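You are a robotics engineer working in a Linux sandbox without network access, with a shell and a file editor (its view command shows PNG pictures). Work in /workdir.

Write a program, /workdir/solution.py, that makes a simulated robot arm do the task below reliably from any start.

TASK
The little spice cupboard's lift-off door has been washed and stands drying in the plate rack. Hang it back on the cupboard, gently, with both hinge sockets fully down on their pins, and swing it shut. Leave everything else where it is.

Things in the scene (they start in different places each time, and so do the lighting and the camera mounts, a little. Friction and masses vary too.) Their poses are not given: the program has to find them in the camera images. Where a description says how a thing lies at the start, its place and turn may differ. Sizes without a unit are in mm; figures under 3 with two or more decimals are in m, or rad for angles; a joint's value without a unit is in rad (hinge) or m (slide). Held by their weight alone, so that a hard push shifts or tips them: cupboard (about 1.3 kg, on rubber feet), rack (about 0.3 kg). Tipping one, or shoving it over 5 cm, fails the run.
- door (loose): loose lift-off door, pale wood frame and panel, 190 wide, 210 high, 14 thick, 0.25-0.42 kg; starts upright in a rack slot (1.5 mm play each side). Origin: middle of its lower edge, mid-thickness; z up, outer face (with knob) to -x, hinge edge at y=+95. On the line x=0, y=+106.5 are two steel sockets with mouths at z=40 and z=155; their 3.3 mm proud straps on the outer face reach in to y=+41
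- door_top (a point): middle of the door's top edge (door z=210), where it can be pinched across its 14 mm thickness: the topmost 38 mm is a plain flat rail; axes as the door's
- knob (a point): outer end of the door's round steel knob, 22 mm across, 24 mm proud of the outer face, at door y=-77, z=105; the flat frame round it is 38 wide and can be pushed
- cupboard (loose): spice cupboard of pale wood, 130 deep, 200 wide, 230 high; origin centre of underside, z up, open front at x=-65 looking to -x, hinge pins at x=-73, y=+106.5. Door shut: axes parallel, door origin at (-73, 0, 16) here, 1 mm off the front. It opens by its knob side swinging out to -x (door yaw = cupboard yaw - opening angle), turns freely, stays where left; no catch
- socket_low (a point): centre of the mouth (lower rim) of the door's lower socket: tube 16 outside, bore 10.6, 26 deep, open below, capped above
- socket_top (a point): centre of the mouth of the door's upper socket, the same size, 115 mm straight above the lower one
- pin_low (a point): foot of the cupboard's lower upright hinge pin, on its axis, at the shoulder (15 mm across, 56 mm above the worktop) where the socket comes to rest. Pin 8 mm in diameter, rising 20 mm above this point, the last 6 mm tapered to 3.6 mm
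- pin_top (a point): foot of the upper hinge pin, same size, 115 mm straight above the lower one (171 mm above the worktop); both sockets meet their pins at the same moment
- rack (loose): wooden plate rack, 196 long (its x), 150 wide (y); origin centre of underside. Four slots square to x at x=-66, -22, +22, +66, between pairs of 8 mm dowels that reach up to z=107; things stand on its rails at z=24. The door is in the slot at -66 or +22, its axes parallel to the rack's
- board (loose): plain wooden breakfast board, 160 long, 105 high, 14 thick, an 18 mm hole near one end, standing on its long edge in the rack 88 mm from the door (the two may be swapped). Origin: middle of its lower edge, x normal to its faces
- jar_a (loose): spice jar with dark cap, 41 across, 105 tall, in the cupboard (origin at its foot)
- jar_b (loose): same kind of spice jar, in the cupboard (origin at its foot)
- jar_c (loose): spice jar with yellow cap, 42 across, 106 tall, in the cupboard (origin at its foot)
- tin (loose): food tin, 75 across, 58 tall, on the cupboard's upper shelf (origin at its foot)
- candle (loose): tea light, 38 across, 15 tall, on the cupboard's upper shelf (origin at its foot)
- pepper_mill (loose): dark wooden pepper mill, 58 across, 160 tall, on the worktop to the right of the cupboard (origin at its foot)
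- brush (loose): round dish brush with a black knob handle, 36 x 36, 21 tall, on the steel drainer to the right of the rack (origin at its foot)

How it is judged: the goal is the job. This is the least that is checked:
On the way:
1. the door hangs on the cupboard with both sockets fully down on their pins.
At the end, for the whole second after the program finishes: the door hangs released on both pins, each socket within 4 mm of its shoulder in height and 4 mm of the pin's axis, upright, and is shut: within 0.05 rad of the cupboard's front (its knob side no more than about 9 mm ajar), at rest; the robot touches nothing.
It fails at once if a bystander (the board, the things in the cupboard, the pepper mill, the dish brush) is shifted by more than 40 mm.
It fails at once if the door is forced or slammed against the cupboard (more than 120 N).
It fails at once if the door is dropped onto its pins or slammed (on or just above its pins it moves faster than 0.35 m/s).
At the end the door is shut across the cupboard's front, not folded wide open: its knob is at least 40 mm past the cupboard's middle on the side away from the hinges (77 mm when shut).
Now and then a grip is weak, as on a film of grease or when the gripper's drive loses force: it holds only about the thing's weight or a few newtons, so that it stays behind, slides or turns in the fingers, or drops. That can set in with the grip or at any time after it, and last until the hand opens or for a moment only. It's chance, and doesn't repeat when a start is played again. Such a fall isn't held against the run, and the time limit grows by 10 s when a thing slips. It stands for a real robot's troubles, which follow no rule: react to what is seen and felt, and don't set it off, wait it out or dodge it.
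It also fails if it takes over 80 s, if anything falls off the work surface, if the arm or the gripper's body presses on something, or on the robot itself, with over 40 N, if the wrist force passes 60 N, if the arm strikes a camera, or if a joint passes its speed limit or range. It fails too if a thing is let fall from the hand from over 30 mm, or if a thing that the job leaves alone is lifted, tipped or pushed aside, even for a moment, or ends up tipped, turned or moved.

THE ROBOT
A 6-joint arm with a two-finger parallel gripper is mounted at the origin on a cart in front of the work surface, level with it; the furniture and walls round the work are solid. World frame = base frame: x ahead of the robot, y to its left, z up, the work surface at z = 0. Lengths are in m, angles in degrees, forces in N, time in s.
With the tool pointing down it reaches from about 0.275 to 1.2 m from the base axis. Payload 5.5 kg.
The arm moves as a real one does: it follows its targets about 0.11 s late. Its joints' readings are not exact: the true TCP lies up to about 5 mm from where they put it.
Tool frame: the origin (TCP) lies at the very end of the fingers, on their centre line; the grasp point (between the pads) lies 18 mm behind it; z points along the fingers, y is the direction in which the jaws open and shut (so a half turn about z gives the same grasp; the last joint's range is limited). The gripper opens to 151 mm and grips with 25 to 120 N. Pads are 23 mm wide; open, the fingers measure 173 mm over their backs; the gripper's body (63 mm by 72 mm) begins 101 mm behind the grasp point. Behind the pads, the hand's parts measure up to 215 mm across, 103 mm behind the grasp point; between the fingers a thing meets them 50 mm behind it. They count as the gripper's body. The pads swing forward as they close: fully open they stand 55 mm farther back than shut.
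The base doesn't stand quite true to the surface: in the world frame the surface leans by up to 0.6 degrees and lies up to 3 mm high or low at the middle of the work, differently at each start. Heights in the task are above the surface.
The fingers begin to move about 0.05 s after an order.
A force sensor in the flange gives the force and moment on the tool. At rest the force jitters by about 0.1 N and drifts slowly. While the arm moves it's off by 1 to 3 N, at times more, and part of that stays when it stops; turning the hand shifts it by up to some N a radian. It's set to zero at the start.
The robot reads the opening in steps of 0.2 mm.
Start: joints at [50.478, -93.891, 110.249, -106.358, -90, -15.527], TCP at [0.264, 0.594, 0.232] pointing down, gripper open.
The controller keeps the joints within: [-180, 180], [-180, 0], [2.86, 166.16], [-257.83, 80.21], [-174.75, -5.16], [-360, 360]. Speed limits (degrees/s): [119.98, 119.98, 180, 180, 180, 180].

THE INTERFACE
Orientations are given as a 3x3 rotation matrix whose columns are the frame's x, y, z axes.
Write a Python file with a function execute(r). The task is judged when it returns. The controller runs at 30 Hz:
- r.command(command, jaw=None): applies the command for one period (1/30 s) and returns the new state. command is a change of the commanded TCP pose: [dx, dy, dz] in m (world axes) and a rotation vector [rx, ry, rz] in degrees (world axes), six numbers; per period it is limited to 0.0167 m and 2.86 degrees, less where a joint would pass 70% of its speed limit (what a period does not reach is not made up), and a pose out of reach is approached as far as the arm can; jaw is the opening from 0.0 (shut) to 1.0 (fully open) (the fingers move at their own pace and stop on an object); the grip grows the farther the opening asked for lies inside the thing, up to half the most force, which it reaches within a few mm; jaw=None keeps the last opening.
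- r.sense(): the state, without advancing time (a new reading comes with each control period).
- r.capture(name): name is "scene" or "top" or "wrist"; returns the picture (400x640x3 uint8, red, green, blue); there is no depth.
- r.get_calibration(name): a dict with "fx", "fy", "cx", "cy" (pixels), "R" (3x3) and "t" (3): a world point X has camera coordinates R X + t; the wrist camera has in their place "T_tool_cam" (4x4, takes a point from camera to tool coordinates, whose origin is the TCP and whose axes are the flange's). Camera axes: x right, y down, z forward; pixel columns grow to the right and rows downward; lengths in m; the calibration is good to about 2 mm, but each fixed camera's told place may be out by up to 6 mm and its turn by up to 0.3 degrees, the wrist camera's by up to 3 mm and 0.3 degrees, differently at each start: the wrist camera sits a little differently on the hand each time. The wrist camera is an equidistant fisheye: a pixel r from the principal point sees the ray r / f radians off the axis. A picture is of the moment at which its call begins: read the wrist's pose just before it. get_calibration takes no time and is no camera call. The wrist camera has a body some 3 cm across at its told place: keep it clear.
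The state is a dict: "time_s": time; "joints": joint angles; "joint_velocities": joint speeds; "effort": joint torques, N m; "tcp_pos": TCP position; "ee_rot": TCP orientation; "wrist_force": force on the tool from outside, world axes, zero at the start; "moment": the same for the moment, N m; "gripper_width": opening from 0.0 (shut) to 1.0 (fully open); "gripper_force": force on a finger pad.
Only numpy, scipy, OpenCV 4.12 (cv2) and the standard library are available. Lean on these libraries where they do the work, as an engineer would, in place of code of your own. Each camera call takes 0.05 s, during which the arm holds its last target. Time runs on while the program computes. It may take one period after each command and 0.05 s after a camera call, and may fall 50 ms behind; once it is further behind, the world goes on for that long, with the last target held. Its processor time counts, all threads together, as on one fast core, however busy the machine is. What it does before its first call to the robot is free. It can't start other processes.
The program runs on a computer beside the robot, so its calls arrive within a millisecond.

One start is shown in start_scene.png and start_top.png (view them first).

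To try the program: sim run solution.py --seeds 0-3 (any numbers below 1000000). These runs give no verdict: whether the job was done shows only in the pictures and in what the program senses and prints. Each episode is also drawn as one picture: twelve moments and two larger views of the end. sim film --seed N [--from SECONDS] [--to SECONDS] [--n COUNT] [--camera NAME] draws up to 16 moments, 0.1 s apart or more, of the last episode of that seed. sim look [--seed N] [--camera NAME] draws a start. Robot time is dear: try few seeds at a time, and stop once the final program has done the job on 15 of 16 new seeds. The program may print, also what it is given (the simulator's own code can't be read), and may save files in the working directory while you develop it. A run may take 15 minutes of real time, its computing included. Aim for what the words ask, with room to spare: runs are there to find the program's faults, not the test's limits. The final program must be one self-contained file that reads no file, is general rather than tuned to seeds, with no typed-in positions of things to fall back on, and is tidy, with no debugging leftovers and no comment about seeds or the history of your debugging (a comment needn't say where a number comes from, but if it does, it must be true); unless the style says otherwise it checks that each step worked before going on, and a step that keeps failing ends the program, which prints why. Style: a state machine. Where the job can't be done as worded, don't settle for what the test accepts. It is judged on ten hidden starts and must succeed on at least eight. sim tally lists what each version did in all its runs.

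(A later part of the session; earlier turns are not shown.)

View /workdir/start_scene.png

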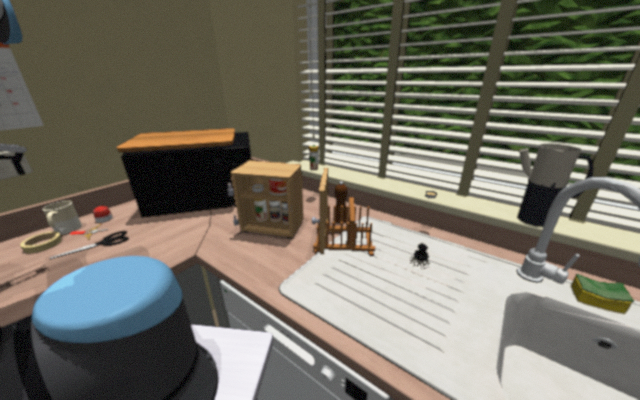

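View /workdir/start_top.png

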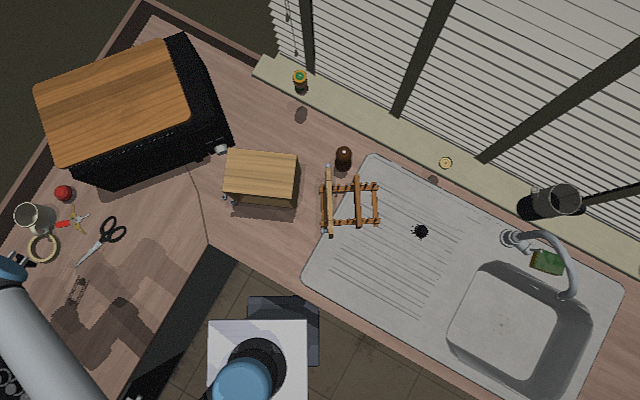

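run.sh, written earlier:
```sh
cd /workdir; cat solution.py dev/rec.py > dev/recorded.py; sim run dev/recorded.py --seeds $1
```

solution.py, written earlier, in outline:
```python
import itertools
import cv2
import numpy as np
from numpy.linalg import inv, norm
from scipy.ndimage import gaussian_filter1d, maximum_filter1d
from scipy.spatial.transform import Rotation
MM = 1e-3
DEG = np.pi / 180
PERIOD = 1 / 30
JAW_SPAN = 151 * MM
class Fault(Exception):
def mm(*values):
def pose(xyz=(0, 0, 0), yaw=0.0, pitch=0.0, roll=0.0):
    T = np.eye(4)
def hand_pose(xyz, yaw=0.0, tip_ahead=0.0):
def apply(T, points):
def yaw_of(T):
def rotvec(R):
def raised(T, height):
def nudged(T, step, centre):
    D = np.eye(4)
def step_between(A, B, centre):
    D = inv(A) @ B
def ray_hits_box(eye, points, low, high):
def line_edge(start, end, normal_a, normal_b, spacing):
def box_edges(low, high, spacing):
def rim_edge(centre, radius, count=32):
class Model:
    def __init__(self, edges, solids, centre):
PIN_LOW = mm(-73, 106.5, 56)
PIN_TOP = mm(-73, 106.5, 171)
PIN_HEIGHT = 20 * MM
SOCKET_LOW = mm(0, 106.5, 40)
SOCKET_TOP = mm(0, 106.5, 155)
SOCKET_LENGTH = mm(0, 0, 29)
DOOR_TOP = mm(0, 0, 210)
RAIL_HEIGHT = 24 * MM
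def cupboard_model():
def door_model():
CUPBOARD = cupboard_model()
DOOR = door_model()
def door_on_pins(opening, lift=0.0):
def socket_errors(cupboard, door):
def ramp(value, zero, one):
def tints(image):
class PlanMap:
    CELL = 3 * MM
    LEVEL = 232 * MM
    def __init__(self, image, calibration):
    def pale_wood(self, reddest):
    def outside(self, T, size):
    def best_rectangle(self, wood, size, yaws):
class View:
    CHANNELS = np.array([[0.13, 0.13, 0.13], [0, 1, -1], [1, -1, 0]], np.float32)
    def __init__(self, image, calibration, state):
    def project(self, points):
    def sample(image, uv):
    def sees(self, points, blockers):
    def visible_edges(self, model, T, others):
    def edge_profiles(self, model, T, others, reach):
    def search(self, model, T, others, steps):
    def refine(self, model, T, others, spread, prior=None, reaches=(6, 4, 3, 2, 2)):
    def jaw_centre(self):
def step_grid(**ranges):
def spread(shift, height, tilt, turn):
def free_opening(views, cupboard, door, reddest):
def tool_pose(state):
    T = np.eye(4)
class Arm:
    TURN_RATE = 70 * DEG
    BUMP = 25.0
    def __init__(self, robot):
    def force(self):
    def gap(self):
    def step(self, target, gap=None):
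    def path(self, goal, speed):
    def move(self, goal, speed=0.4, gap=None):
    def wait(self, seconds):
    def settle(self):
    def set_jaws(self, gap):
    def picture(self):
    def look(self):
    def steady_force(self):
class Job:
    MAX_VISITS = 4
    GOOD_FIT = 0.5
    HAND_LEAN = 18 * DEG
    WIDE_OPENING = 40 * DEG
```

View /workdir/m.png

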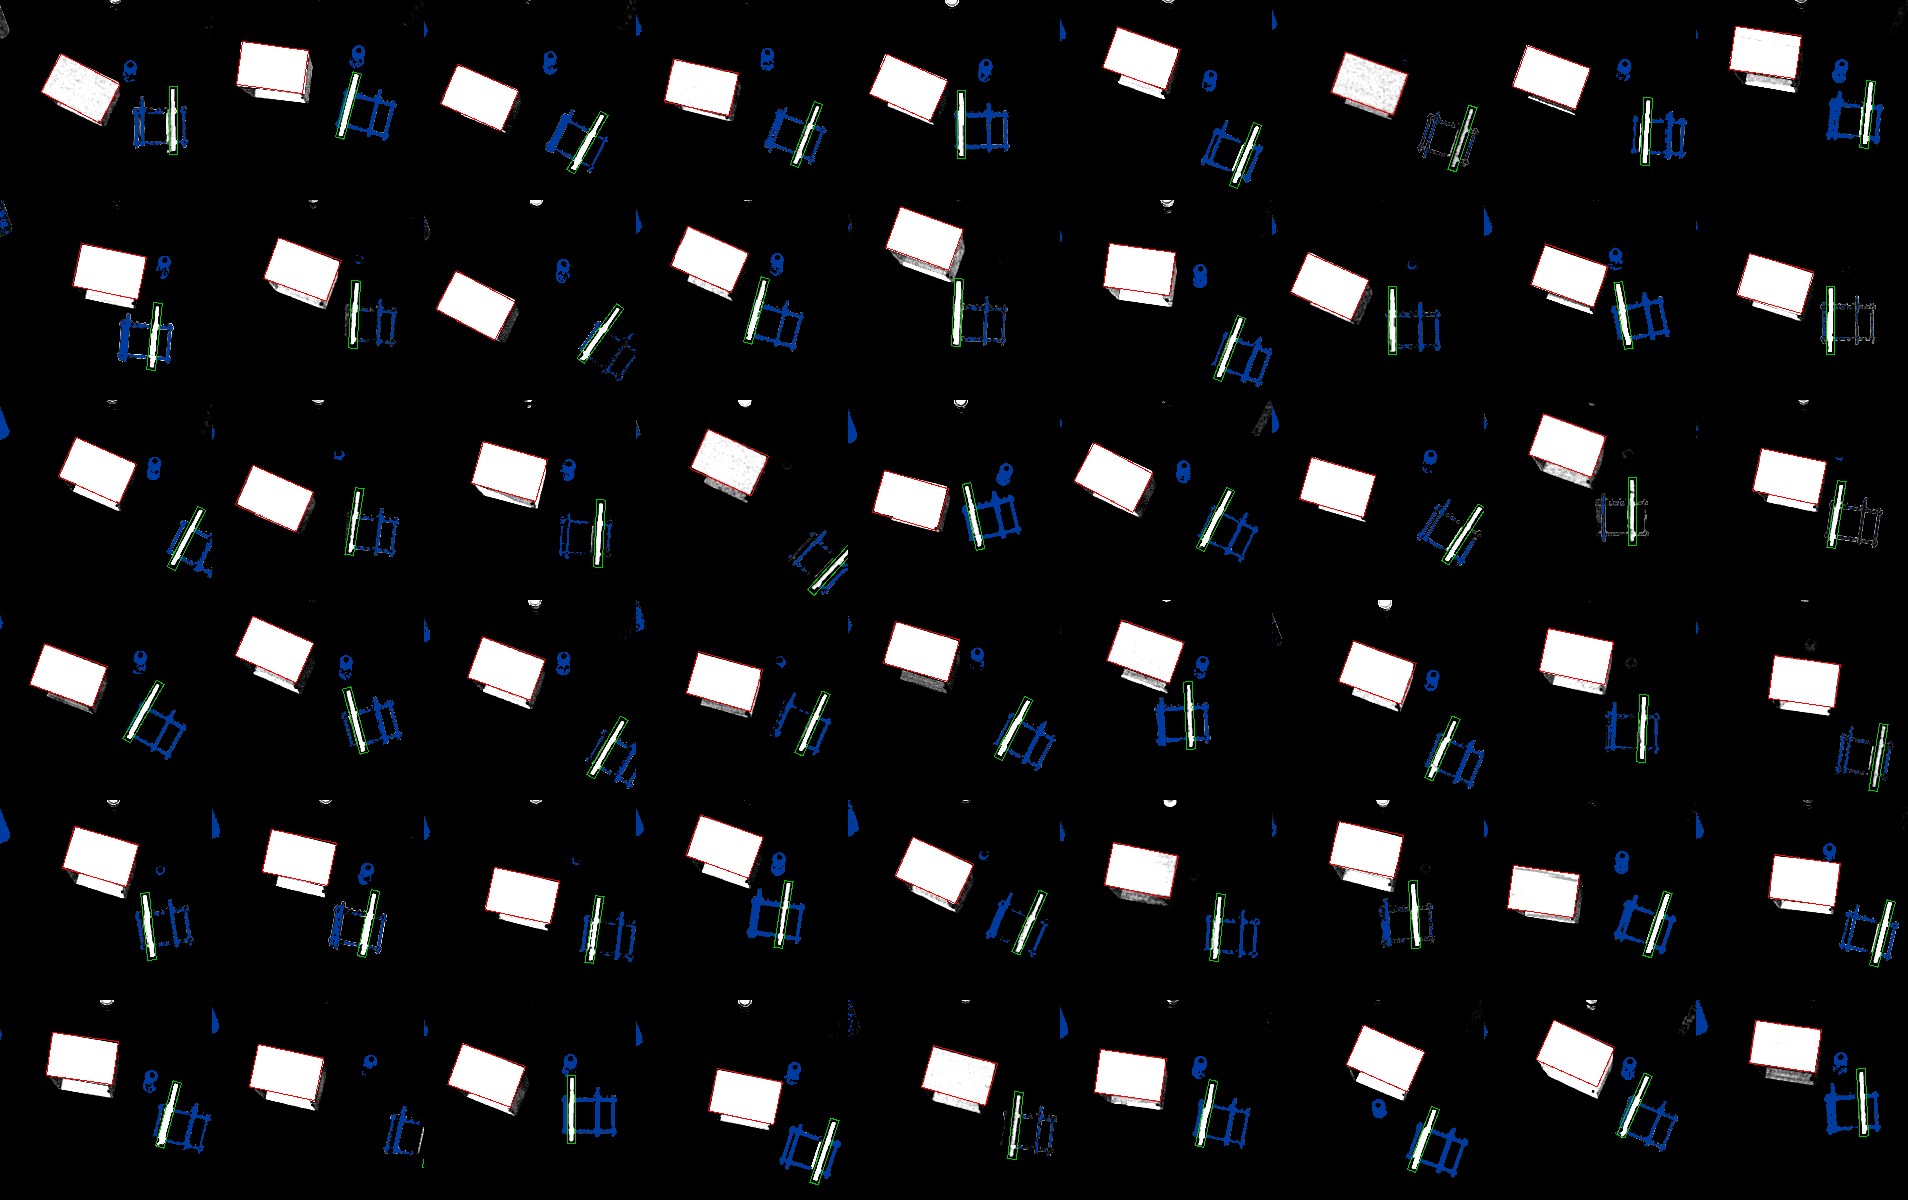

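```bash
cd /workdir; bash dev/run.sh 0-1
```

```text
seed 0: ran (29.38 s, 0.45 s of it while the program computed)
  peaks (forces smoothed over 0.04 s; joint_speed as a share of its limit): {'wrist_N': 6.05, 'joint_speed': 0.5}
  printed:
      0.0 s  find_things
      0.4 s  inspect_cupboard
      3.0 s  inspect_door
      4.4 s  plan_hanging
    hanging the door 40 degrees open
      4.4 s  grasp
    held 0.011949827586206897 0.7107438016528925 [-0.10 0.15 0.11 0.71 0.11 -0.07]
      7.1 s  lift
    held 0.011949827586206897 0.7083333333333334 [-0.12 0.12 0.15 0.77 0.01 -0.12]
    held 0.011949827586206897 0.6890756302521008 [0.24 0.03 -0.43 0.79 0.09 0.18]
      9.0 s  carry
    held 0.011949827586206897 0.773109243697479 [0.33 -0.08 -0.78 0.81 0.13 0.26]
     12.4 s  align
    held 0.011949827586206897 0.7333333333333333 [0.13 -0.03 -0.61 0.81 0.24 0.12]
    cup 0.7238095238095238 [0.97 -1.70 1.64 -0.03 0.16 0.09]
    over 0.6 0.8303030303030303 [[-0.55 -1.01 24.54]
     [-0.25 -0.29 24.53]] [[-0.11 -0.96 24.62]
     [0.00 -0.24 24.61]]
     13.7 s  seat
    seat 27.99999999999997 [-0.75 -0.02 6.73] [[-0.16 2.72 -0.78]
     [0.06 0.87 -0.79]]
     17.0 s  release
    hung 0.7407407407407407 [[2.03 6.65 3.58]
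     [-0.09 1.36 3.44]] -40.2596888432775
     18.4 s  push
    hung 0.85 [[0.20 1.05 1.59]
     [-1.80 -1.30 1.55]] -40.26015906606584
    hung 0.3625 [[1.88 4.53 1.47]
     [0.19 4.23 1.46]] 2.8762830101743653
    contact -0.9999999999999972 [0.13 0.57 0.13]
    hung 0.7685185185185185 [[5.91 -2.07 0.08]
     [1.67 -2.27 0.00]] -0.9967503780096859
    data 980626
seed 1: ran (29.07 s, 0.47 s of it while the program computed)
  peaks (forces smoothed over 0.04 s; joint_speed as a share of its limit): {'wrist_N': 7.18, 'joint_speed': 0.47}
  printed:
      0.0 s  find_things
      0.4 s  inspect_cupboard
      3.1 s  inspect_door
      4.2 s  plan_hanging
    hanging the door 40 degrees open
      4.2 s  grasp
    held 0.011949827586206897 0.7586206896551724 [-0.50 0.12 -0.42 0.72 0.13 0.10]
      6.8 s  lift
    held 0.011949827586206897 0.7631578947368421 [-0.40 0.10 -0.64 0.79 -0.03 0.11]
    held 0.011949827586206897 0.8245614035087719 [-0.50 0.07 -0.89 0.86 0.04 0.18]
      8.8 s  carry
    held 0.011949827586206897 0.7155172413793104 [-0.51 0.41 0.58 0.72 -0.08 0.27]
     12.2 s  align
    held 0.011949827586206897 0.7017543859649122 [-0.44 0.19 -0.40 0.84 -0.12 0.18]
    cup 0.7990430622009569 [0.81 -0.98 2.14 -0.11 0.13 0.03]
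    over 0.6637931034482759 0.7861635220125787 [[0.51 0.67 24.80]
     [-0.05 0.20 24.79]] [[0.57 1.24 25.84]
     [0.16 0.43 25.84]]
     13.5 s  seat
    seat 27.599999999999973 [-1.49 -0.43 8.13] [[4.30 4.98 0.33]
     [1.18 1.34 0.23]]
     16.8 s  release
    hung 0.7956204379562044 [[3.96 5.71 2.32]
     [0.18 0.82 2.15]] -40.01122935737776
     18.1 s  push
    hung 0.8584905660377359 [[5.06 0.09 1.30]
     [0.06 -1.85 1.18]] -40.00744029513346
    hung 0.8686131386861314 [[1.77 -2.33 -0.68]
     [0.72 -2.13 -0.68]] 4.115417529397559
    contact -0.9999999999999972 [-2.76 -0.34 1.42]
    hung 0.7621359223300971 [[-0.44 0.08 0.12]
     [-0.73 -1.68 0.10]] 0.4395480013100896
    data 464396
seed 0 drawn, picture: /workdir/pics/film_6_0.png
seed 1 drawn, picture: /workdir/pics/film_6_1.png
2 run
```

View /workdir/pics/film_6_0.png

```bash
cd /workdir; cat > dev/util.py <<'E'
import sys; sys.path.insert(0,'/workdir')
from solution import *; import pickle,glob,time
np.set_printoptions(precision=2,suppress=True,linewidth=200,formatter={'float':'{:.2f}'.format})
def load(k): return pickle.load(open(f'/workdir/data/r_{k}.pkl','rb'))
def V(v): return View(v['img'],v['cal'],v['state'])
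def draw(view,items,z=3,box=(0,0,640,400),label=''):
    x0,y0,x1,y1=box
    im=cv2.resize(view.image[y0:y1,x0:x1,::-1].astype('u1'),None,fx=z,fy=z,interpolation=cv2.INTER_CUBIC).copy()
    for k,(m,T) in enumerate(items):
        e=view.visible_edges(m,T,[o for o in items if o[0] is not m])
        for p in view.project(apply(T,e[:,0])):
            q=(p-[x0,y0]+.5)*z-.5
            cv2.circle(im,tuple(np.rint(q*16).astype(int)),16,(0,255,0) if m is DOOR else (255,0,0),-1,cv2.LINE_AA,4)
    cv2.putText(im,label,(5,20),0,.7,(255,255,255),2)
    return im
def grid(ims,n,f='/workdir/m.png'):
    ims=list(ims)
    while len(ims)%n: ims.append(ims[0]*0)
    cv2.imwrite(f,np.vstack([np.hstack(ims[i:i+n]) for i in range(0,len(ims),n)]))
E
cat > dev/t7.py <<'E'
from util import *
D=load(sys.argv[1]); vs=D['views']
print([(i,v['tag']) for i,v in enumerate(vs)])
grid([cv2.resize(v['img'][...,::-1],None,fx=.75,fy=.75) for v in vs[1:]],4,'/workdir/m2.png')
ims=[]
for i in (9,10,11,12):
    n=vs[i+1]; ims.append(draw(V(vs[i]),[(DOOR,n['door']),(CUPBOARD,n['cupboard'])],z=4,box=(230,0,470,200),label=vs[i]['tag']))
grid(ims,2)
E
python3 dev/t7.py 980626
```

View /workdir/m2.png

View /workdir/m.png

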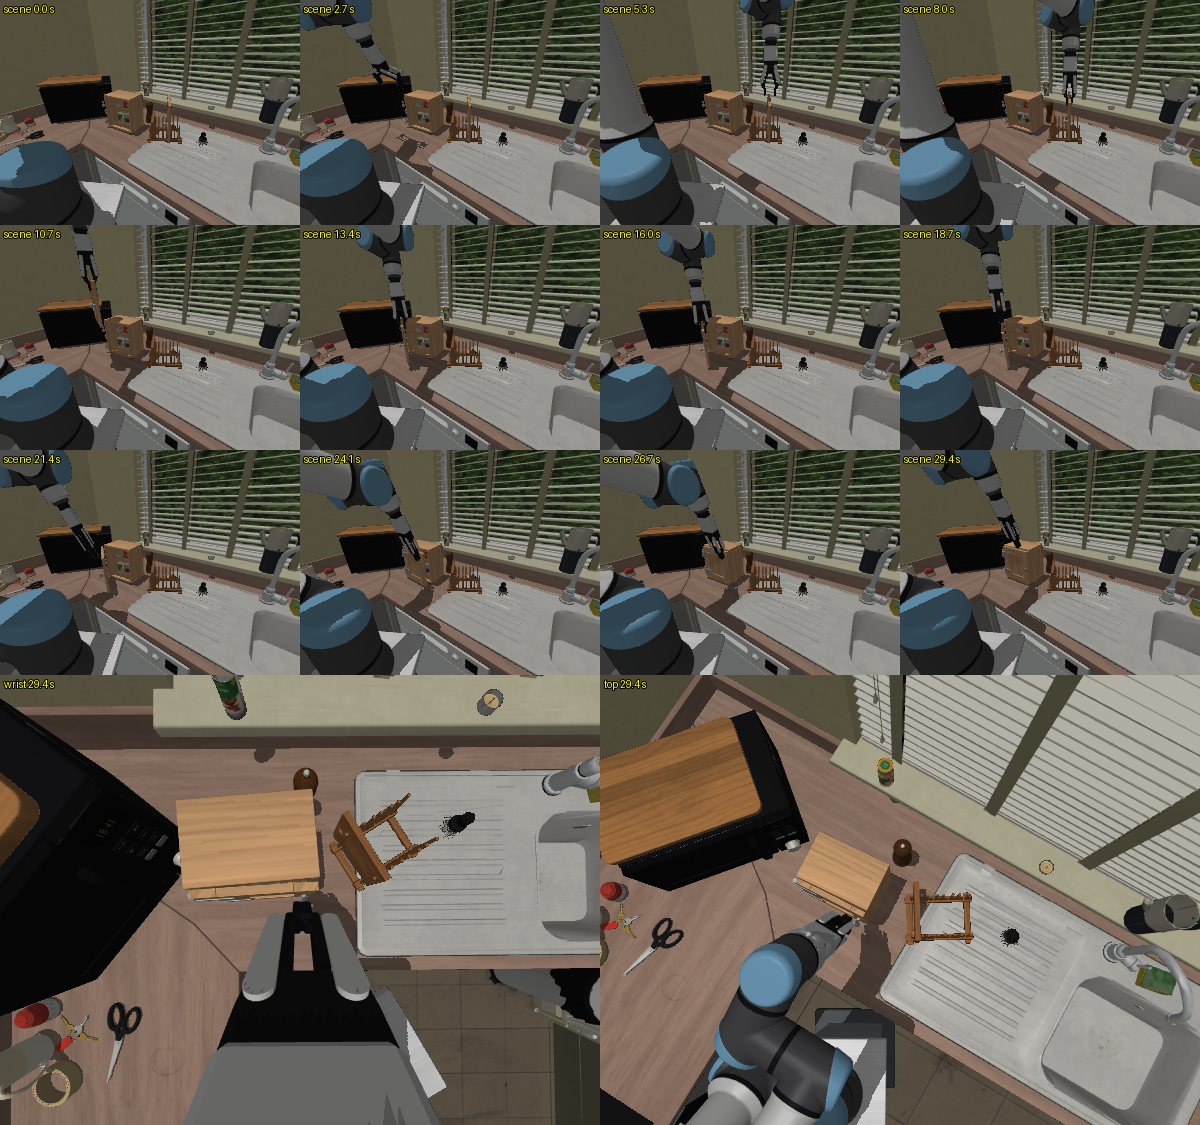

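```text
[(0, 'find_things'), (1, 'find_things'), (2, 'inspect_cupboard'), (3, 'inspect_door'), (4, 'grasp'), (5, 'grasp'), (6, 'lift'), (7, 'lift'), (8, 'carry'), (9, 'align'), (10, 'align'), (11, 'seat'), (12, 'release'), (13, 'push'), (14, 'push'), (15, 'push')]
```

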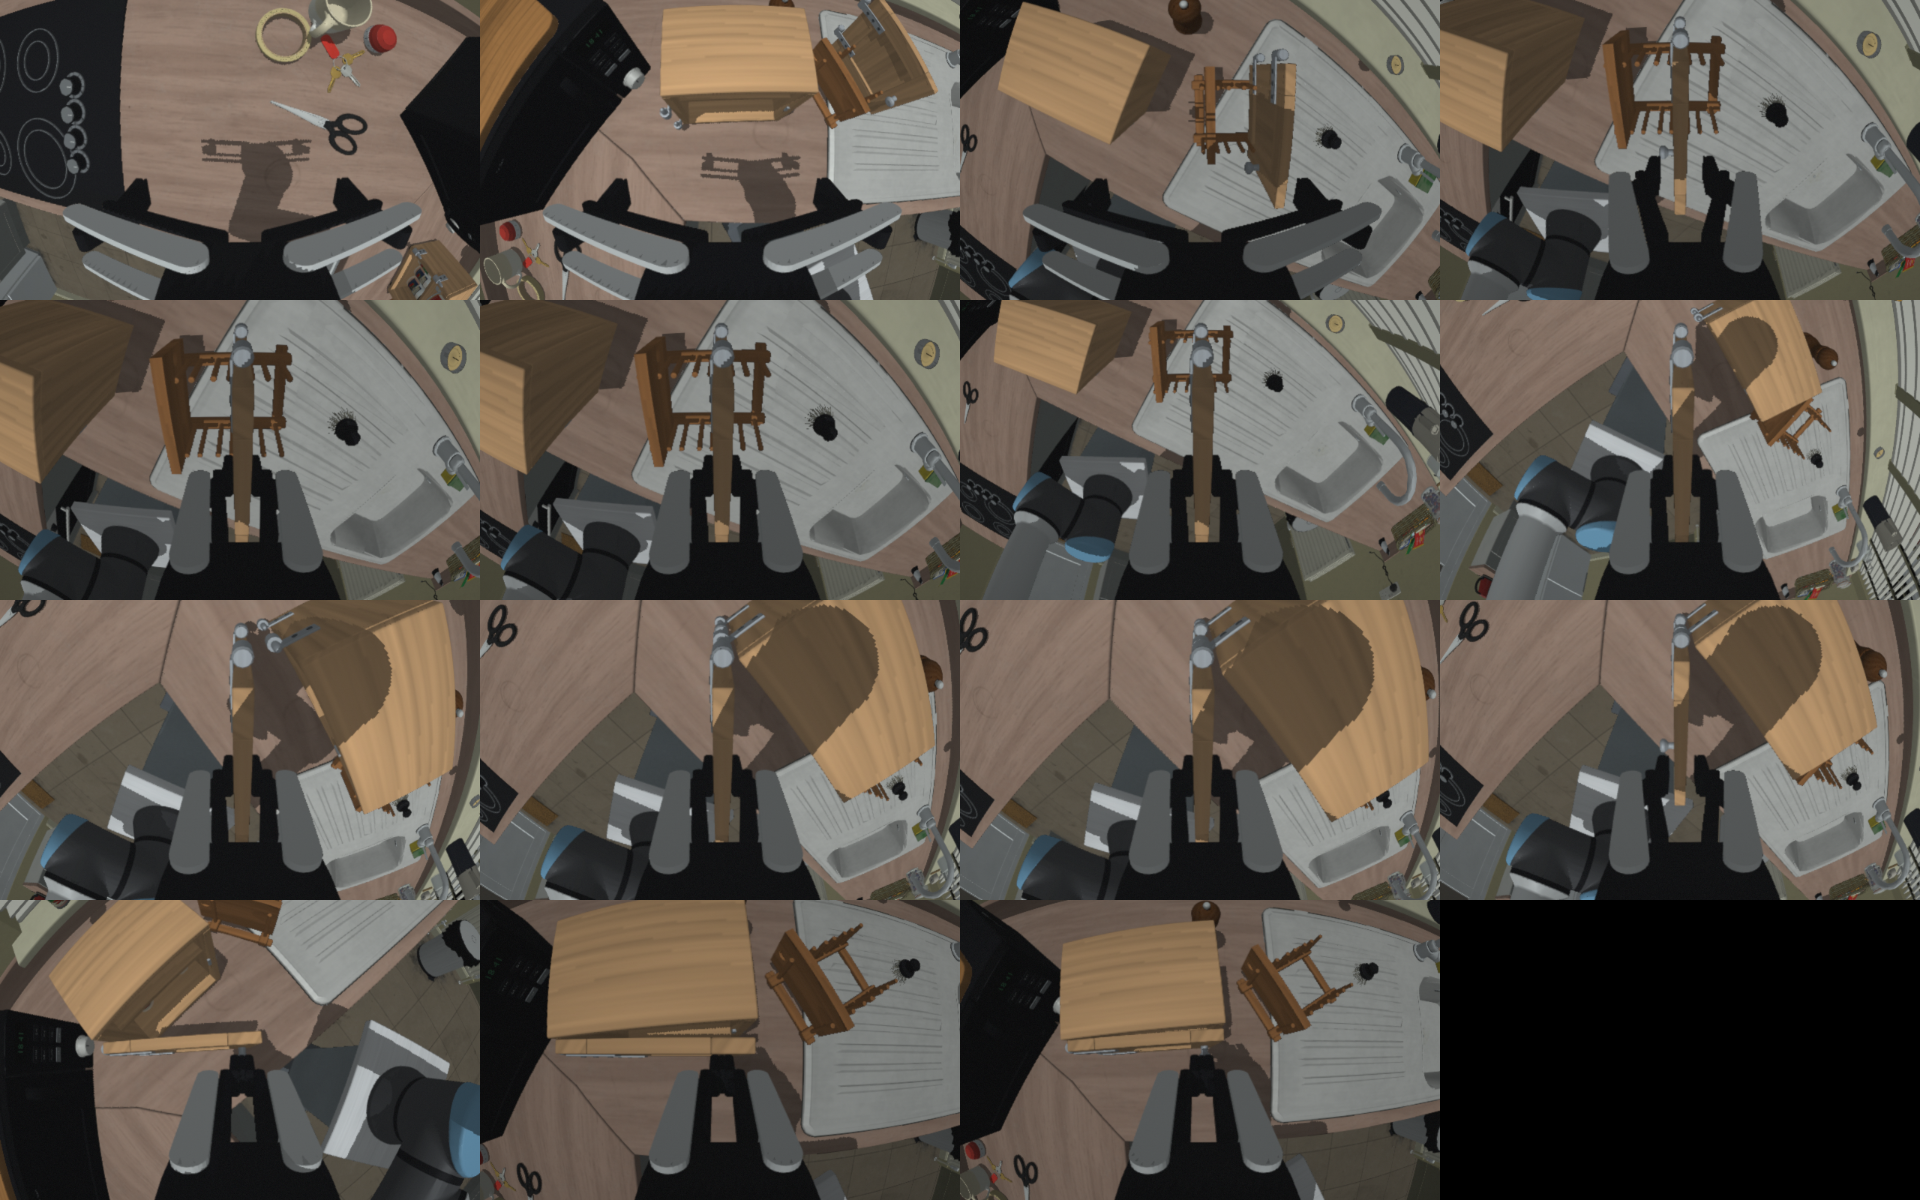

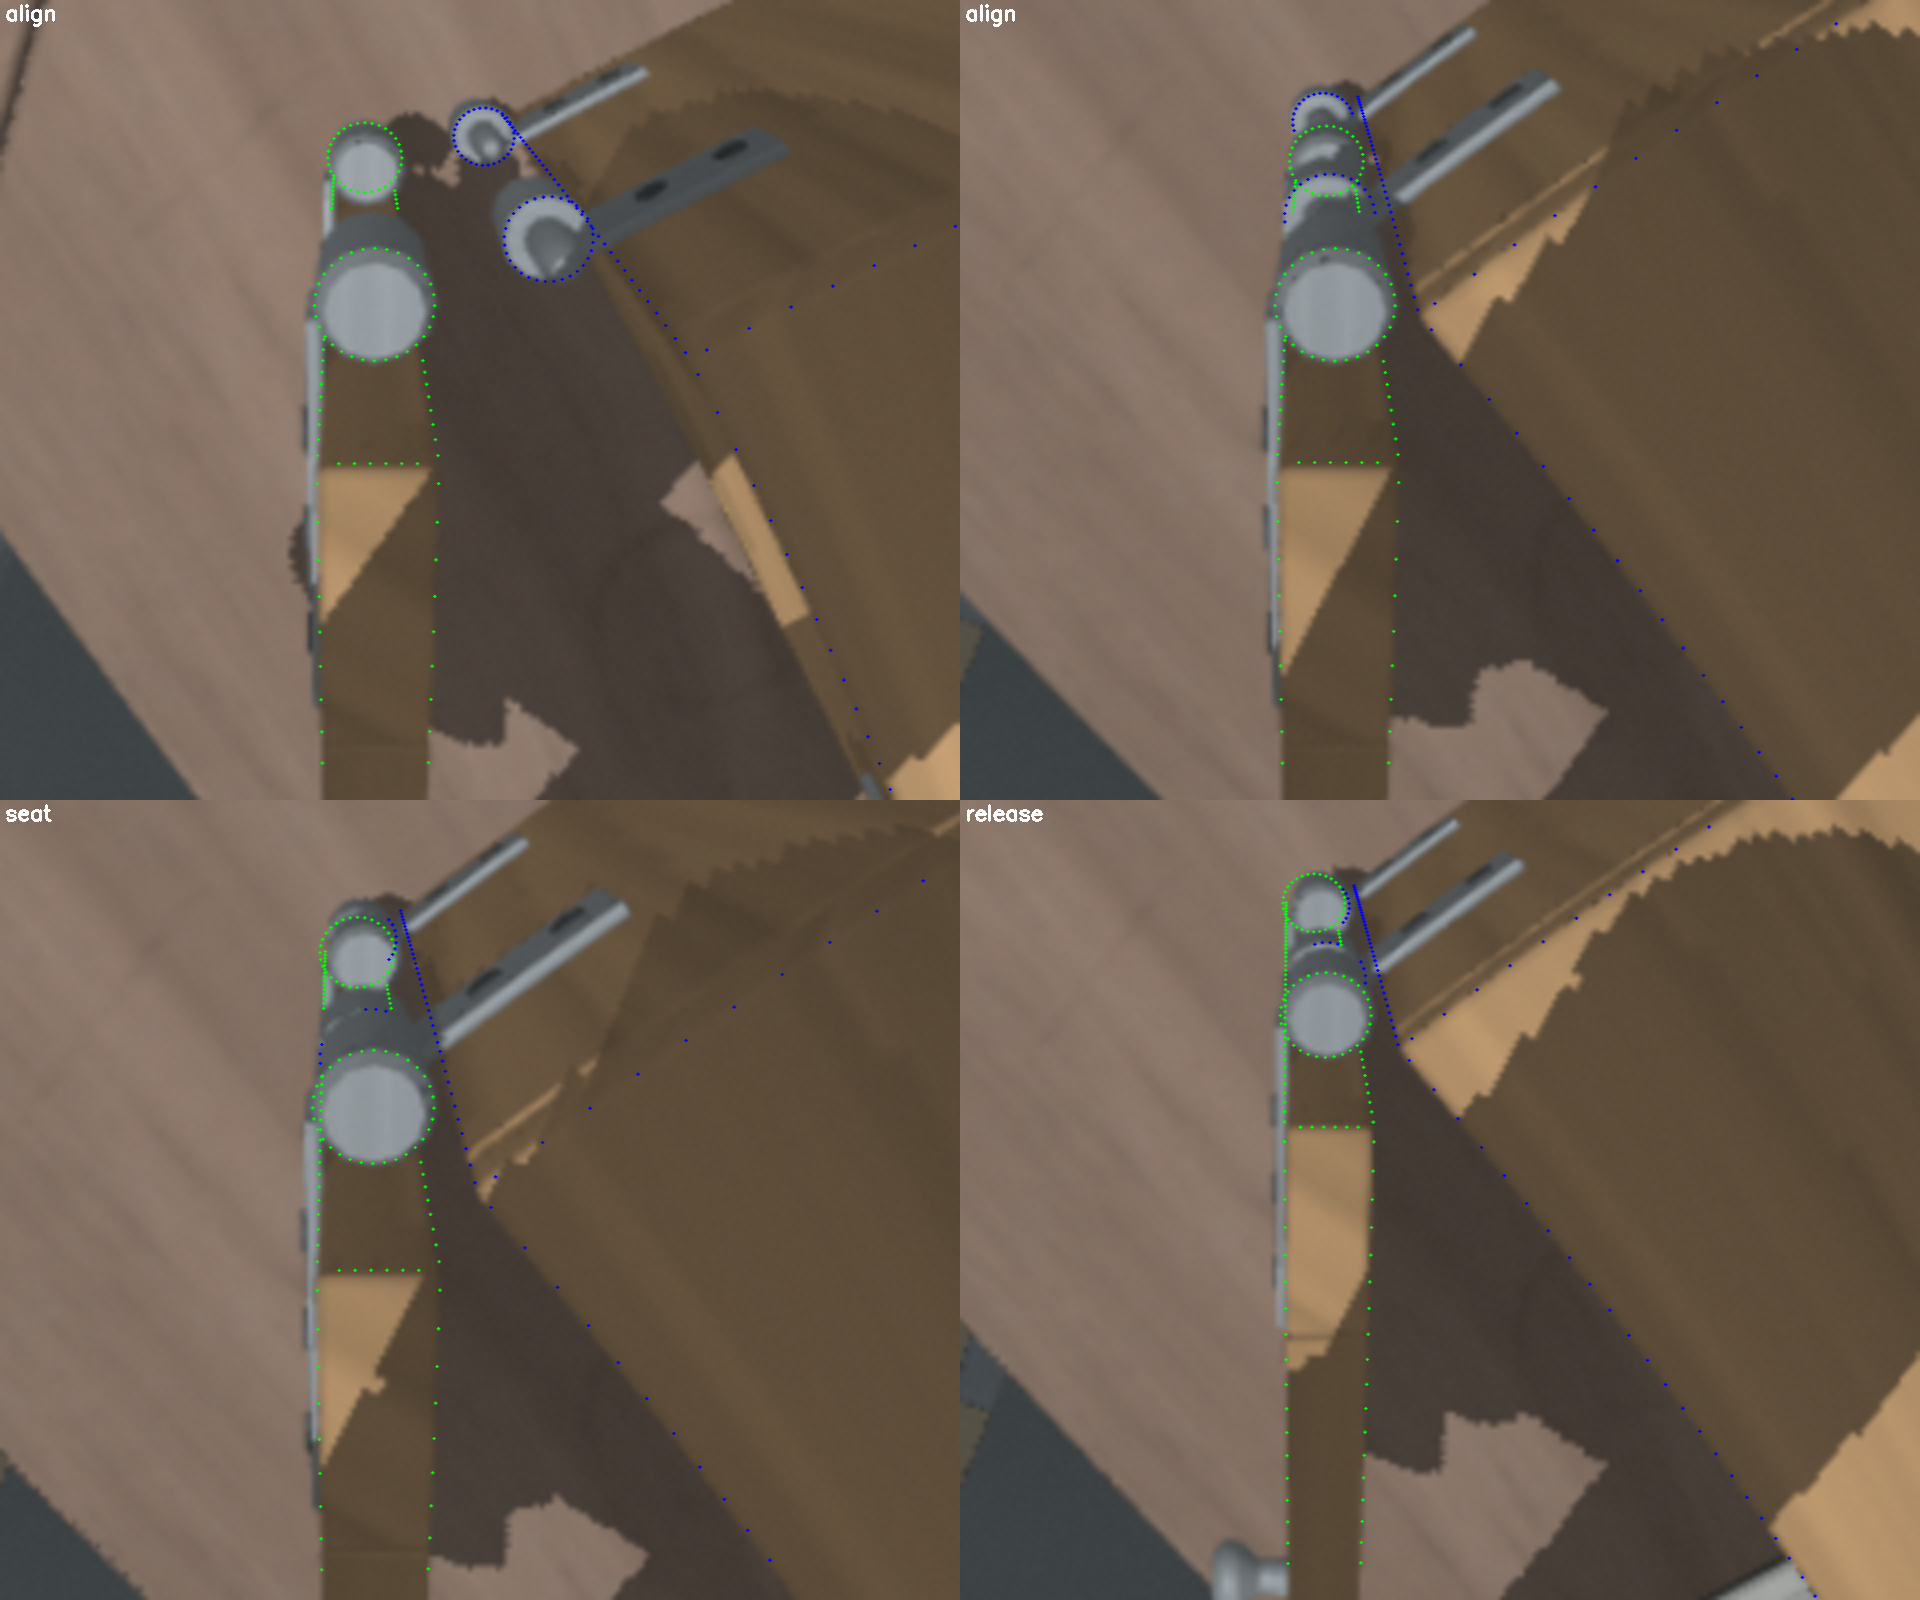

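```bash
cd /workdir; cat > dev/t8.py <<'E'
from util import *
D=load(sys.argv[1]); tags=sys.argv[2].split(','); k=int(sys.argv[3])
for i,(t,s,c,j) in enumerate(D['log']):
    if t in tags and i%k==0: print(t,'%.2f'%s['time_s'],s['tcp_pos']*1e3,s['wrist_force'],s['moment']*10,'%.1f %.1f'%(s['gripper_force'],s['gripper_width']*151))
E
python3 dev/t8.py 464396 grasp,lift,carry,align,seat,release 4; python3 dev/t8.py 464396 push 3 | tail -40
```

```bash
cd /workdir; cat > dev/t9.py <<'E'
from util import *
# radial brightness profile of the caps and shoulders, about the nominal poses
for k in('980626','464396'):
    vs=load(k)['views']; ims=[]
    for i in (3,4,5,7):
        v=V(vs[i]); T=vs[i+1]['door'] if i<5 else v.tool@inv(vs[i]['grip'])
        if i==4:
            T0=vs[4]['door']
        for z in(69,184):
            g=np.moveaxis(np.mgrid[-12:12:.1,-12:12:.1],0,-1); P=np.dstack([g[...,1],106.5-g[...,0],np.full(g.shape[:2],z)])*MM
            im=cv2.remap(v.image,v.project(apply(T,P)).astype('f4'),None,cv2.INTER_CUBIC).clip(0,255).astype('u1')[...,::-1].copy()
            cv2.circle(im,(120,120),70,(0,255,0)); cv2.circle(im,(120,120),80,(0,0,255)); ims.append(im)
    grid(ims,8,f'/workdir/f{k}.png')
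cv2.imwrite('/workdir/m.png',np.vstack([cv2.imread(f'/workdir/f{k}.png') for k in('980626','464396')]))
E
python3 dev/t9.py
```

View /workdir/m.png

```text
grasp 4.43 [527.84 -138.97 288.47] [-8.54 2.85 0.81] [3.53 1.68 -0.53] 0.0 143.0
grasp 4.57 [525.11 -157.69 283.76] [-7.19 2.67 1.40] [2.81 -0.02 -0.55] 0.0 124.4
grasp 4.70 [520.32 -192.23 274.51] [-5.80 -0.63 -0.33] [-1.14 -4.11 -0.44] 0.0 100.0
grasp 4.83 [515.37 -226.91 264.78] [-5.64 -1.20 0.15] [-5.36 -8.60 0.28] 0.0 75.2
grasp 4.97 [512.61 -245.63 259.09] [-5.60 -2.67 0.08] [-6.51 -10.31 0.61] 0.0 54.0
grasp 5.10 [512.37 -248.48 252.61] [-5.86 0.63 1.31] [-3.10 -9.06 -0.14] 0.0 40.1
grasp 5.23 [511.90 -248.24 244.71] [-6.05 1.06 -0.07] [-2.87 -9.50 -0.36] 0.0 40.1
grasp 5.37 [512.01 -248.32 243.93] [-6.13 0.48 1.11] [-2.79 -9.24 -0.39] 0.0 40.1
grasp 5.55 [512.19 -248.42 242.96] [-5.83 0.25 2.17] [-2.57 -8.48 -0.47] 0.0 40.1
grasp 5.68 [512.41 -248.26 233.71] [-6.16 0.52 1.26] [-2.58 -8.48 -0.42] 0.0 40.1
grasp 5.82 [512.56 -247.94 216.65] [-6.70 0.44 0.39] [-2.54 -8.93 -0.42] 0.0 40.1
grasp 5.95 [512.55 -247.45 199.38] [-6.99 0.47 -0.40] [-2.70 -9.33 -0.44] 0.0 40.1
grasp 6.08 [512.49 -247.14 190.03] [-5.73 0.12 0.19] [-2.64 -9.33 -0.42] 0.0 40.1
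grasp 6.22 [512.66 -247.25 188.81] [-6.49 0.44 0.86] [-2.71 -8.84 -0.42] 0.0 40.1
grasp 6.35 [512.75 -247.30 188.82] [-6.59 0.27 0.58] [-2.70 -8.87 -0.44] 0.0 33.6
grasp 6.48 [512.75 -247.30 188.83] [-6.52 0.44 0.79] [-2.80 -8.94 -0.51] 0.0 18.1
grasp 6.62 [512.76 -247.31 188.83] [-6.64 0.34 0.88] [-2.73 -8.89 -0.52] 0.0 17.9
grasp 6.75 [513.02 -247.54 189.19] [-5.62 0.10 5.54] [-2.67 -5.98 -0.33] 60.8 11.9
lift 6.93 [513.01 -247.53 189.25] [-5.47 -0.17 2.02] [-4.62 -11.02 -0.17] 60.3 11.9
lift 7.07 [512.42 -247.08 193.59] [-6.34 -0.85 -3.79] [-7.07 -12.14 -0.16] 59.6 11.9
lift 7.20 [512.78 -247.32 202.10] [-6.59 0.07 -1.73] [-4.36 -11.64 -0.37] 59.7 11.9
lift 7.33 [512.73 -247.29 203.60] [-6.50 -0.22 -2.80] [-6.03 -12.31 -0.14] 59.7 11.9
lift 7.47 [512.65 -247.25 203.62] [-6.38 -0.47 -2.55] [-6.36 -12.34 -0.17] 59.7 11.9
lift 7.60 [512.65 -247.25 203.62] [-6.39 -0.26 -2.62] [-6.17 -12.31 -0.08] 59.7 11.9
lift 7.78 [512.49 -247.13 204.69] [-6.55 -0.96 -3.91] [-7.04 -12.70 -0.16] 59.6 11.9
lift 7.92 [512.34 -247.02 215.36] [-7.22 -0.84 -4.06] [-6.85 -12.80 -0.10] 59.6 11.9
lift 8.05 [512.46 -247.05 238.77] [-7.18 1.38 -5.04] [-3.87 -13.27 -0.35] 59.7 11.9
lift 8.18 [512.64 -247.18 271.98] [-6.29 0.26 -4.09] [-3.78 -13.00 -0.56] 59.7 11.9
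lift 8.32 [512.80 -247.30 310.48] [-7.08 0.05 -2.80] [-3.62 -12.62 -0.56] 59.7 11.9
lift 8.45 [512.91 -247.37 349.07] [-5.29 0.43 -2.53] [-3.48 -12.11 -0.48] 59.7 11.9
lift 8.58 [512.93 -247.42 382.52] [-6.14 1.22 -2.10] [-3.38 -11.67 -0.49] 59.7 11.9
lift 8.72 [512.93 -247.41 406.31] [-6.49 0.29 -1.79] [-3.33 -11.54 -0.50] 59.7 11.9
carry 8.90 [512.86 -247.32 418.28] [-6.44 -0.16 -2.15] [-4.12 -12.18 -0.19] 59.7 11.9
carry 9.03 [512.35 -243.70 418.50] [-6.07 -1.71 -3.09] [-6.18 -12.72 0.25] 59.7 11.9
carry 9.17 [510.99 -230.86 418.44] [-5.95 -1.52 -2.81] [-5.47 -13.09 0.33] 59.7 11.9
carry 9.30 [508.70 -208.67 418.42] [-4.52 -0.89 -2.49] [-3.81 -13.68 0.40] 59.7 11.9
carry 9.43 [505.65 -178.87 418.49] [-4.70 -0.93 -1.90] [-1.46 -13.92 0.23] 59.7 11.9
carry 9.57 [502.00 -143.77 418.53] [-3.59 -0.22 -1.68] [1.43 -13.75 0.04] 59.7 11.9
carry 9.70 [498.04 -106.10 418.57] [-2.26 -1.06 -1.81] [4.61 -13.36 -0.00] 59.7 11.9
carry 9.83 [494.06 -68.79 418.59] [-1.68 -0.50 -1.94] [7.46 -12.66 -0.39] 59.7 11.9
carry 9.97 [490.40 -34.72 418.65] [-2.30 0.78 -3.74] [10.05 -11.43 -0.43] 59.7 11.9
carry 10.10 [487.30 -6.52 418.63] [0.23 1.13 -2.59] [11.98 -10.47 -0.59] 59.7 11.9
carry 10.23 [485.07 13.65 418.63] [-0.67 1.36 -1.16] [13.33 -9.52 -0.78] 59.7 11.9
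carry 10.37 [483.90 24.21 418.63] [-0.46 1.49 -2.31] [13.86 -8.88 -0.83] 59.7 11.9
carry 10.50 [483.70 26.31 418.60] [-0.11 0.73 -2.42] [11.54 -9.63 -0.18] 59.7 11.9
carry 10.63 [483.71 26.38 418.56] [-0.09 0.66 -2.60] [11.08 -9.61 0.05] 59.7 11.9
carry 10.77 [483.72 26.36 418.55] [-0.02 0.42 -2.60] [11.09 -9.69 0.00] 59.7 11.9
carry 10.95 [483.75 26.35 418.32] [-0.11 0.75 -1.70] [10.78 -9.24 -0.02] 59.7 11.9
carry 11.08 [483.89 26.31 413.19] [-1.21 0.43 -0.37] [10.56 -9.02 0.05] 59.7 11.9
carry 11.22 [483.91 26.30 399.02] [-0.35 1.07 -1.06] [10.57 -9.05 -0.15] 59.7 11.9
carry 11.35 [483.90 26.29 376.80] [0.16 1.63 -1.74] [10.63 -9.14 -0.08] 59.7 11.9
carry 11.48 [483.86 26.27 348.56] [-0.47 0.83 -2.52] [11.01 -9.44 0.01] 59.7 11.9
carry 11.62 [483.78 26.25 316.94] [-1.66 0.12 -2.61] [11.08 -9.38 0.13] 59.7 11.9
carry 11.75 [483.65 26.21 284.90] [-0.29 0.03 -2.36] [11.24 -9.61 0.08] 59.7 11.9
carry 11.88 [483.49 26.19 255.43] [-1.02 1.31 -1.92] [11.35 -9.87 0.14] 59.7 11.9
carry 12.02 [483.32 26.18 231.28] [1.28 -0.24 -3.62] [11.41 -10.15 -0.01] 59.7 11.9
carry 12.15 [483.21 26.16 214.73] [-0.15 0.67 -3.88] [11.55 -10.00 0.04] 59.7 11.9
align 12.28 [483.10 26.17 207.17] [-0.41 0.51 -3.40] [11.43 -10.04 -0.13] 59.7 11.9
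align 12.42 [483.31 26.15 206.28] [-0.38 0.22 -2.12] [11.01 -9.65 0.01] 59.7 11.9
align 12.55 [483.38 26.14 206.29] [-0.40 0.48 -2.11] [10.92 -9.68 0.03] 59.7 11.9
align 12.68 [483.39 26.14 206.30] [-0.38 0.47 -2.10] [11.06 -9.63 0.09] 59.7 11.9
align 12.87 [484.00 25.49 206.52] [-1.32 1.63 -2.91] [13.02 -7.67 -0.86] 59.7 11.9
align 13.00 [489.09 20.61 208.24] [-0.74 -0.55 -1.72] [10.07 -10.79 0.05] 59.7 11.9
align 13.13 [493.16 16.71 209.54] [-0.16 -0.15 -1.93] [8.34 -12.50 0.69] 59.7 11.9
align 13.27 [493.48 16.34 209.60] [-1.05 0.58 -2.61] [9.59 -11.11 -0.02] 59.7 11.9
align 13.40 [493.43 16.36 209.62] [-1.13 0.30 -2.42] [9.85 -11.15 -0.04] 59.7 11.9
seat 13.58 [493.42 16.38 209.62] [-1.28 0.27 -2.46] [9.66 -11.24 0.12] 59.7 11.9
seat 13.72 [493.42 16.38 209.62] [-1.40 0.19 -2.50] [9.59 -10.99 -0.18] 59.7 11.9
seat 13.85 [493.46 16.37 208.68] [-0.90 0.55 -2.89] [9.63 -10.99 0.10] 59.7 11.9
seat 13.98 [493.40 16.37 206.86] [-1.02 0.47 -2.23] [9.67 -11.12 -0.03] 59.7 11.9
seat 14.12 [493.37 16.35 204.99] [-0.79 0.13 -2.54] [9.74 -11.24 -0.04] 59.7 11.9
seat 14.25 [493.43 16.37 203.17] [-0.40 0.52 -1.47] [11.79 -13.59 -0.06] 59.8 11.9
seat 14.38 [493.48 16.38 201.32] [-0.52 0.77 -1.63] [13.27 -15.03 -0.16] 59.8 11.9
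seat 14.52 [493.52 16.38 199.49] [-0.18 1.44 -1.63] [14.64 -16.50 -0.18] 59.8 11.9
seat 14.65 [493.57 16.40 197.67] [0.50 1.33 -1.13] [16.04 -18.02 -0.09] 59.9 11.9
seat 14.78 [493.59 16.44 195.79] [1.18 1.69 -1.91] [18.61 -20.93 -0.16] 59.9 11.9
seat 14.92 [493.59 16.44 193.93] [0.92 2.42 -1.80] [19.11 -21.38 -0.06] 59.9 11.9
seat 15.05 [493.59 16.43 192.07] [0.96 2.20 -1.92] [19.22 -21.54 -0.11] 59.9 11.9
seat 15.18 [493.57 16.42 190.20] [1.19 1.89 -2.09] [19.31 -21.83 -0.22] 59.9 11.9
seat 15.32 [493.54 16.42 188.65] [1.38 2.44 -2.39] [19.60 -22.06 -0.10] 59.9 11.9
seat 15.45 [493.55 16.41 187.79] [1.32 1.92 -1.81] [19.53 -22.09 -0.18] 59.9 11.9
seat 15.58 [493.55 16.40 187.00] [1.07 1.74 -2.08] [19.50 -22.10 -0.29] 59.9 11.9
seat 15.72 [493.55 16.40 186.20] [1.29 2.18 -2.11] [19.56 -22.00 0.03] 59.9 11.9
seat 15.85 [493.54 16.40 185.40] [1.08 2.25 -1.81] [19.60 -22.16 -0.05] 59.9 11.9
seat 15.98 [493.53 16.39 184.60] [1.00 2.11 -1.86] [19.58 -22.14 -0.18] 59.9 11.9
seat 16.12 [493.53 16.39 183.80] [1.02 1.90 -1.95] [19.49 -22.22 -0.27] 59.9 11.9
seat 16.25 [493.50 16.34 183.04] [-0.47 1.18 1.33] [14.09 -13.95 -0.24] 60.3 11.9
seat 16.38 [493.53 16.14 182.61] [-2.12 -0.08 5.10] [8.05 -4.67 -0.07] 60.7 11.9
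seat 16.52 [493.55 16.12 182.56] [-2.55 -0.12 5.41] [7.61 -3.65 -0.15] 60.8 11.9
seat 16.65 [493.56 16.12 182.57] [-2.35 -0.07 5.46] [7.80 -3.67 -0.15] 60.8 11.9
release 16.83 [493.56 16.11 182.57] [-2.46 -0.16 5.24] [7.80 -3.69 -0.15] 60.8 11.9
release 16.97 [493.35 16.14 182.31] [-1.05 -0.08 0.97] [6.96 -7.98 0.09] 0.0 23.9
release 17.10 [493.34 16.14 182.28] [-1.11 0.10 0.97] [7.02 -7.93 0.09] 0.0 23.9
release 17.23 [493.24 16.14 182.54] [-1.00 -0.04 0.20] [7.15 -8.26 0.04] 0.0 23.9
release 17.37 [493.07 16.17 188.35] [-0.79 -0.39 -1.25] [7.16 -8.35 0.02] 0.0 23.9
release 17.50 [493.18 16.16 202.90] [-0.58 0.30 -0.53] [7.03 -8.16 0.08] 0.0 23.9
release 17.63 [493.37 16.13 221.58] [-1.31 -0.14 0.49] [6.63 -7.84 0.13] 0.0 23.9
release 17.77 [493.54 16.11 237.91] [-1.53 0.18 1.44] [6.61 -7.49 0.12] 0.0 23.9
release 17.90 [493.62 16.10 246.25] [-0.62 0.37 1.30] [6.54 -7.44 0.01] 0.0 23.9
release 18.03 [493.46 16.13 247.29] [-1.07 0.18 0.48] [6.87 -7.85 0.09] 0.0 23.9
push 23.70 [502.93 -70.99 187.90] [-9.21 1.64 -1.50] [3.41 10.64 -0.71] 0.0 0.0
push 23.80 [507.12 -72.82 187.91] [-9.01 0.65 -1.19] [3.26 10.73 -0.77] 0.0 0.0
push 23.90 [510.85 -74.33 187.91] [-9.31 1.01 -0.94] [2.89 10.85 -0.67] 0.0 0.0
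push 24.00 [514.08 -75.56 187.91] [-8.82 1.81 -1.21] [2.78 10.67 -0.73] 0.0 0.0
push 24.10 [516.75 -76.53 187.92] [-9.52 0.58 -1.09] [2.58 10.86 -0.75] 0.0 0.0
push 24.20 [518.83 -77.24 187.93] [-9.01 0.77 -0.71] [2.41 10.79 -0.78] 0.0 0.0
push 24.30 [520.27 -77.73 187.92] [-8.61 0.56 -0.95] [2.37 10.84 -0.62] 0.0 0.0
push 24.40 [521.06 -77.98 187.92] [-8.82 0.84 -1.50] [2.29 10.84 -0.71] 0.0 0.0
push 24.50 [521.28 -78.05 187.92] [-8.91 0.98 -1.47] [2.52 11.08 -0.51] 0.0 0.0
push 24.65 [521.31 -78.04 187.92] [-9.06 1.05 -1.42] [2.35 11.15 -0.63] 0.0 0.0
push 24.75 [520.96 -78.19 187.91] [-8.02 1.55 -1.88] [2.97 9.95 -0.39] 0.0 -0.0
push 24.85 [519.84 -78.88 187.63] [-8.67 0.45 -1.04] [2.25 11.28 -0.62] 0.0 -0.0
push 24.95 [520.21 -79.28 187.66] [-8.58 0.92 -1.42] [2.24 10.81 -0.51] 0.0 -0.0
push 25.05 [520.89 -79.54 187.64] [-8.90 0.74 -1.16] [2.40 11.07 -0.67] 0.0 -0.0
push 25.15 [521.64 -79.77 187.64] [-8.55 0.86 -0.96] [2.35 11.01 -0.49] 0.0 -0.0
push 25.25 [522.38 -79.99 187.63] [-8.75 0.90 -0.95] [2.27 10.86 -0.51] 0.0 -0.0
push 25.35 [523.13 -80.22 187.63] [-8.83 0.61 -1.33] [2.19 10.93 -0.58] 0.0 0.0
push 25.45 [523.89 -80.44 187.63] [-8.75 0.46 -1.22] [2.22 10.93 -0.73] 0.0 0.0
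push 25.55 [524.63 -80.65 187.62] [-8.63 0.38 -1.82] [2.06 11.03 -0.65] 0.0 0.0
push 25.65 [525.39 -80.86 187.62] [-8.79 0.60 -1.38] [1.89 11.12 -0.65] 0.0 0.0
push 25.75 [526.14 -81.07 187.62] [-8.51 0.66 -1.38] [1.89 11.04 -0.66] 0.0 0.0
push 25.85 [526.90 -81.28 187.62] [-8.34 0.83 -1.19] [1.70 11.10 -0.68] 0.0 0.0
push 25.95 [527.65 -81.48 187.61] [-8.48 0.80 -0.86] [1.74 11.07 -0.55] 0.0 0.0
push 26.05 [528.41 -81.69 187.62] [-8.17 0.22 -1.08] [1.72 11.08 -0.59] 0.0 0.0
push 26.15 [529.17 -81.88 187.61] [-8.91 0.34 -1.51] [1.76 10.97 -0.53] 0.0 0.0
push 26.25 [529.93 -82.07 187.61] [-8.30 0.37 -1.51] [1.69 11.09 -0.51] 0.0 0.0
push 26.35 [530.69 -82.26 187.61] [-8.39 0.18 -1.38] [1.61 11.14 -0.50] 0.0 0.0
push 26.45 [531.45 -82.45 187.61] [-8.87 0.25 -1.35] [1.48 11.23 -0.64] 0.0 0.0
push 26.55 [532.21 -82.63 187.60] [-8.78 -0.03 -1.37] [1.40 11.16 -0.70] 0.0 0.0
push 26.65 [532.95 -82.81 187.58] [-10.04 0.31 -0.44] [1.85 15.73 -0.82] 0.7 0.0
push 26.75 [533.38 -82.96 187.43] [-14.18 0.44 1.14] [2.93 28.90 -1.08] 3.0 0.0
push 26.85 [530.95 -82.31 187.61] [-8.01 -0.52 -0.90] [0.32 9.07 -0.81] 0.0 0.0
push 26.95 [523.49 -80.17 187.59] [-8.80 1.40 -0.42] [2.27 11.43 -0.67] 0.0 -0.0
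push 27.05 [517.54 -78.28 187.69] [-9.58 1.81 -1.22] [3.61 12.40 -0.34] 0.0 -0.0
push 27.15 [515.80 -77.67 192.22] [-8.74 0.32 -3.52] [3.18 12.26 -0.68] 0.0 -0.0
push 27.25 [515.65 -77.72 207.66] [-8.96 0.85 -2.23] [2.78 11.63 -0.62] 0.0 0.0
push 27.35 [515.99 -77.95 229.63] [-9.23 0.65 -0.72] [2.46 10.52 -0.66] 0.0 0.0
push 27.45 [516.30 -78.14 248.63] [-8.60 1.13 -0.38] [2.33 9.76 -0.71] 0.0 0.0
push 27.55 [516.37 -78.19 256.88] [-8.49 0.45 0.03] [2.34 9.91 -0.79] 0.0 0.0
push 27.65 [516.09 -78.03 257.73] [-8.79 0.77 -1.43] [2.73 10.81 -0.61] 0.0 0.0
```

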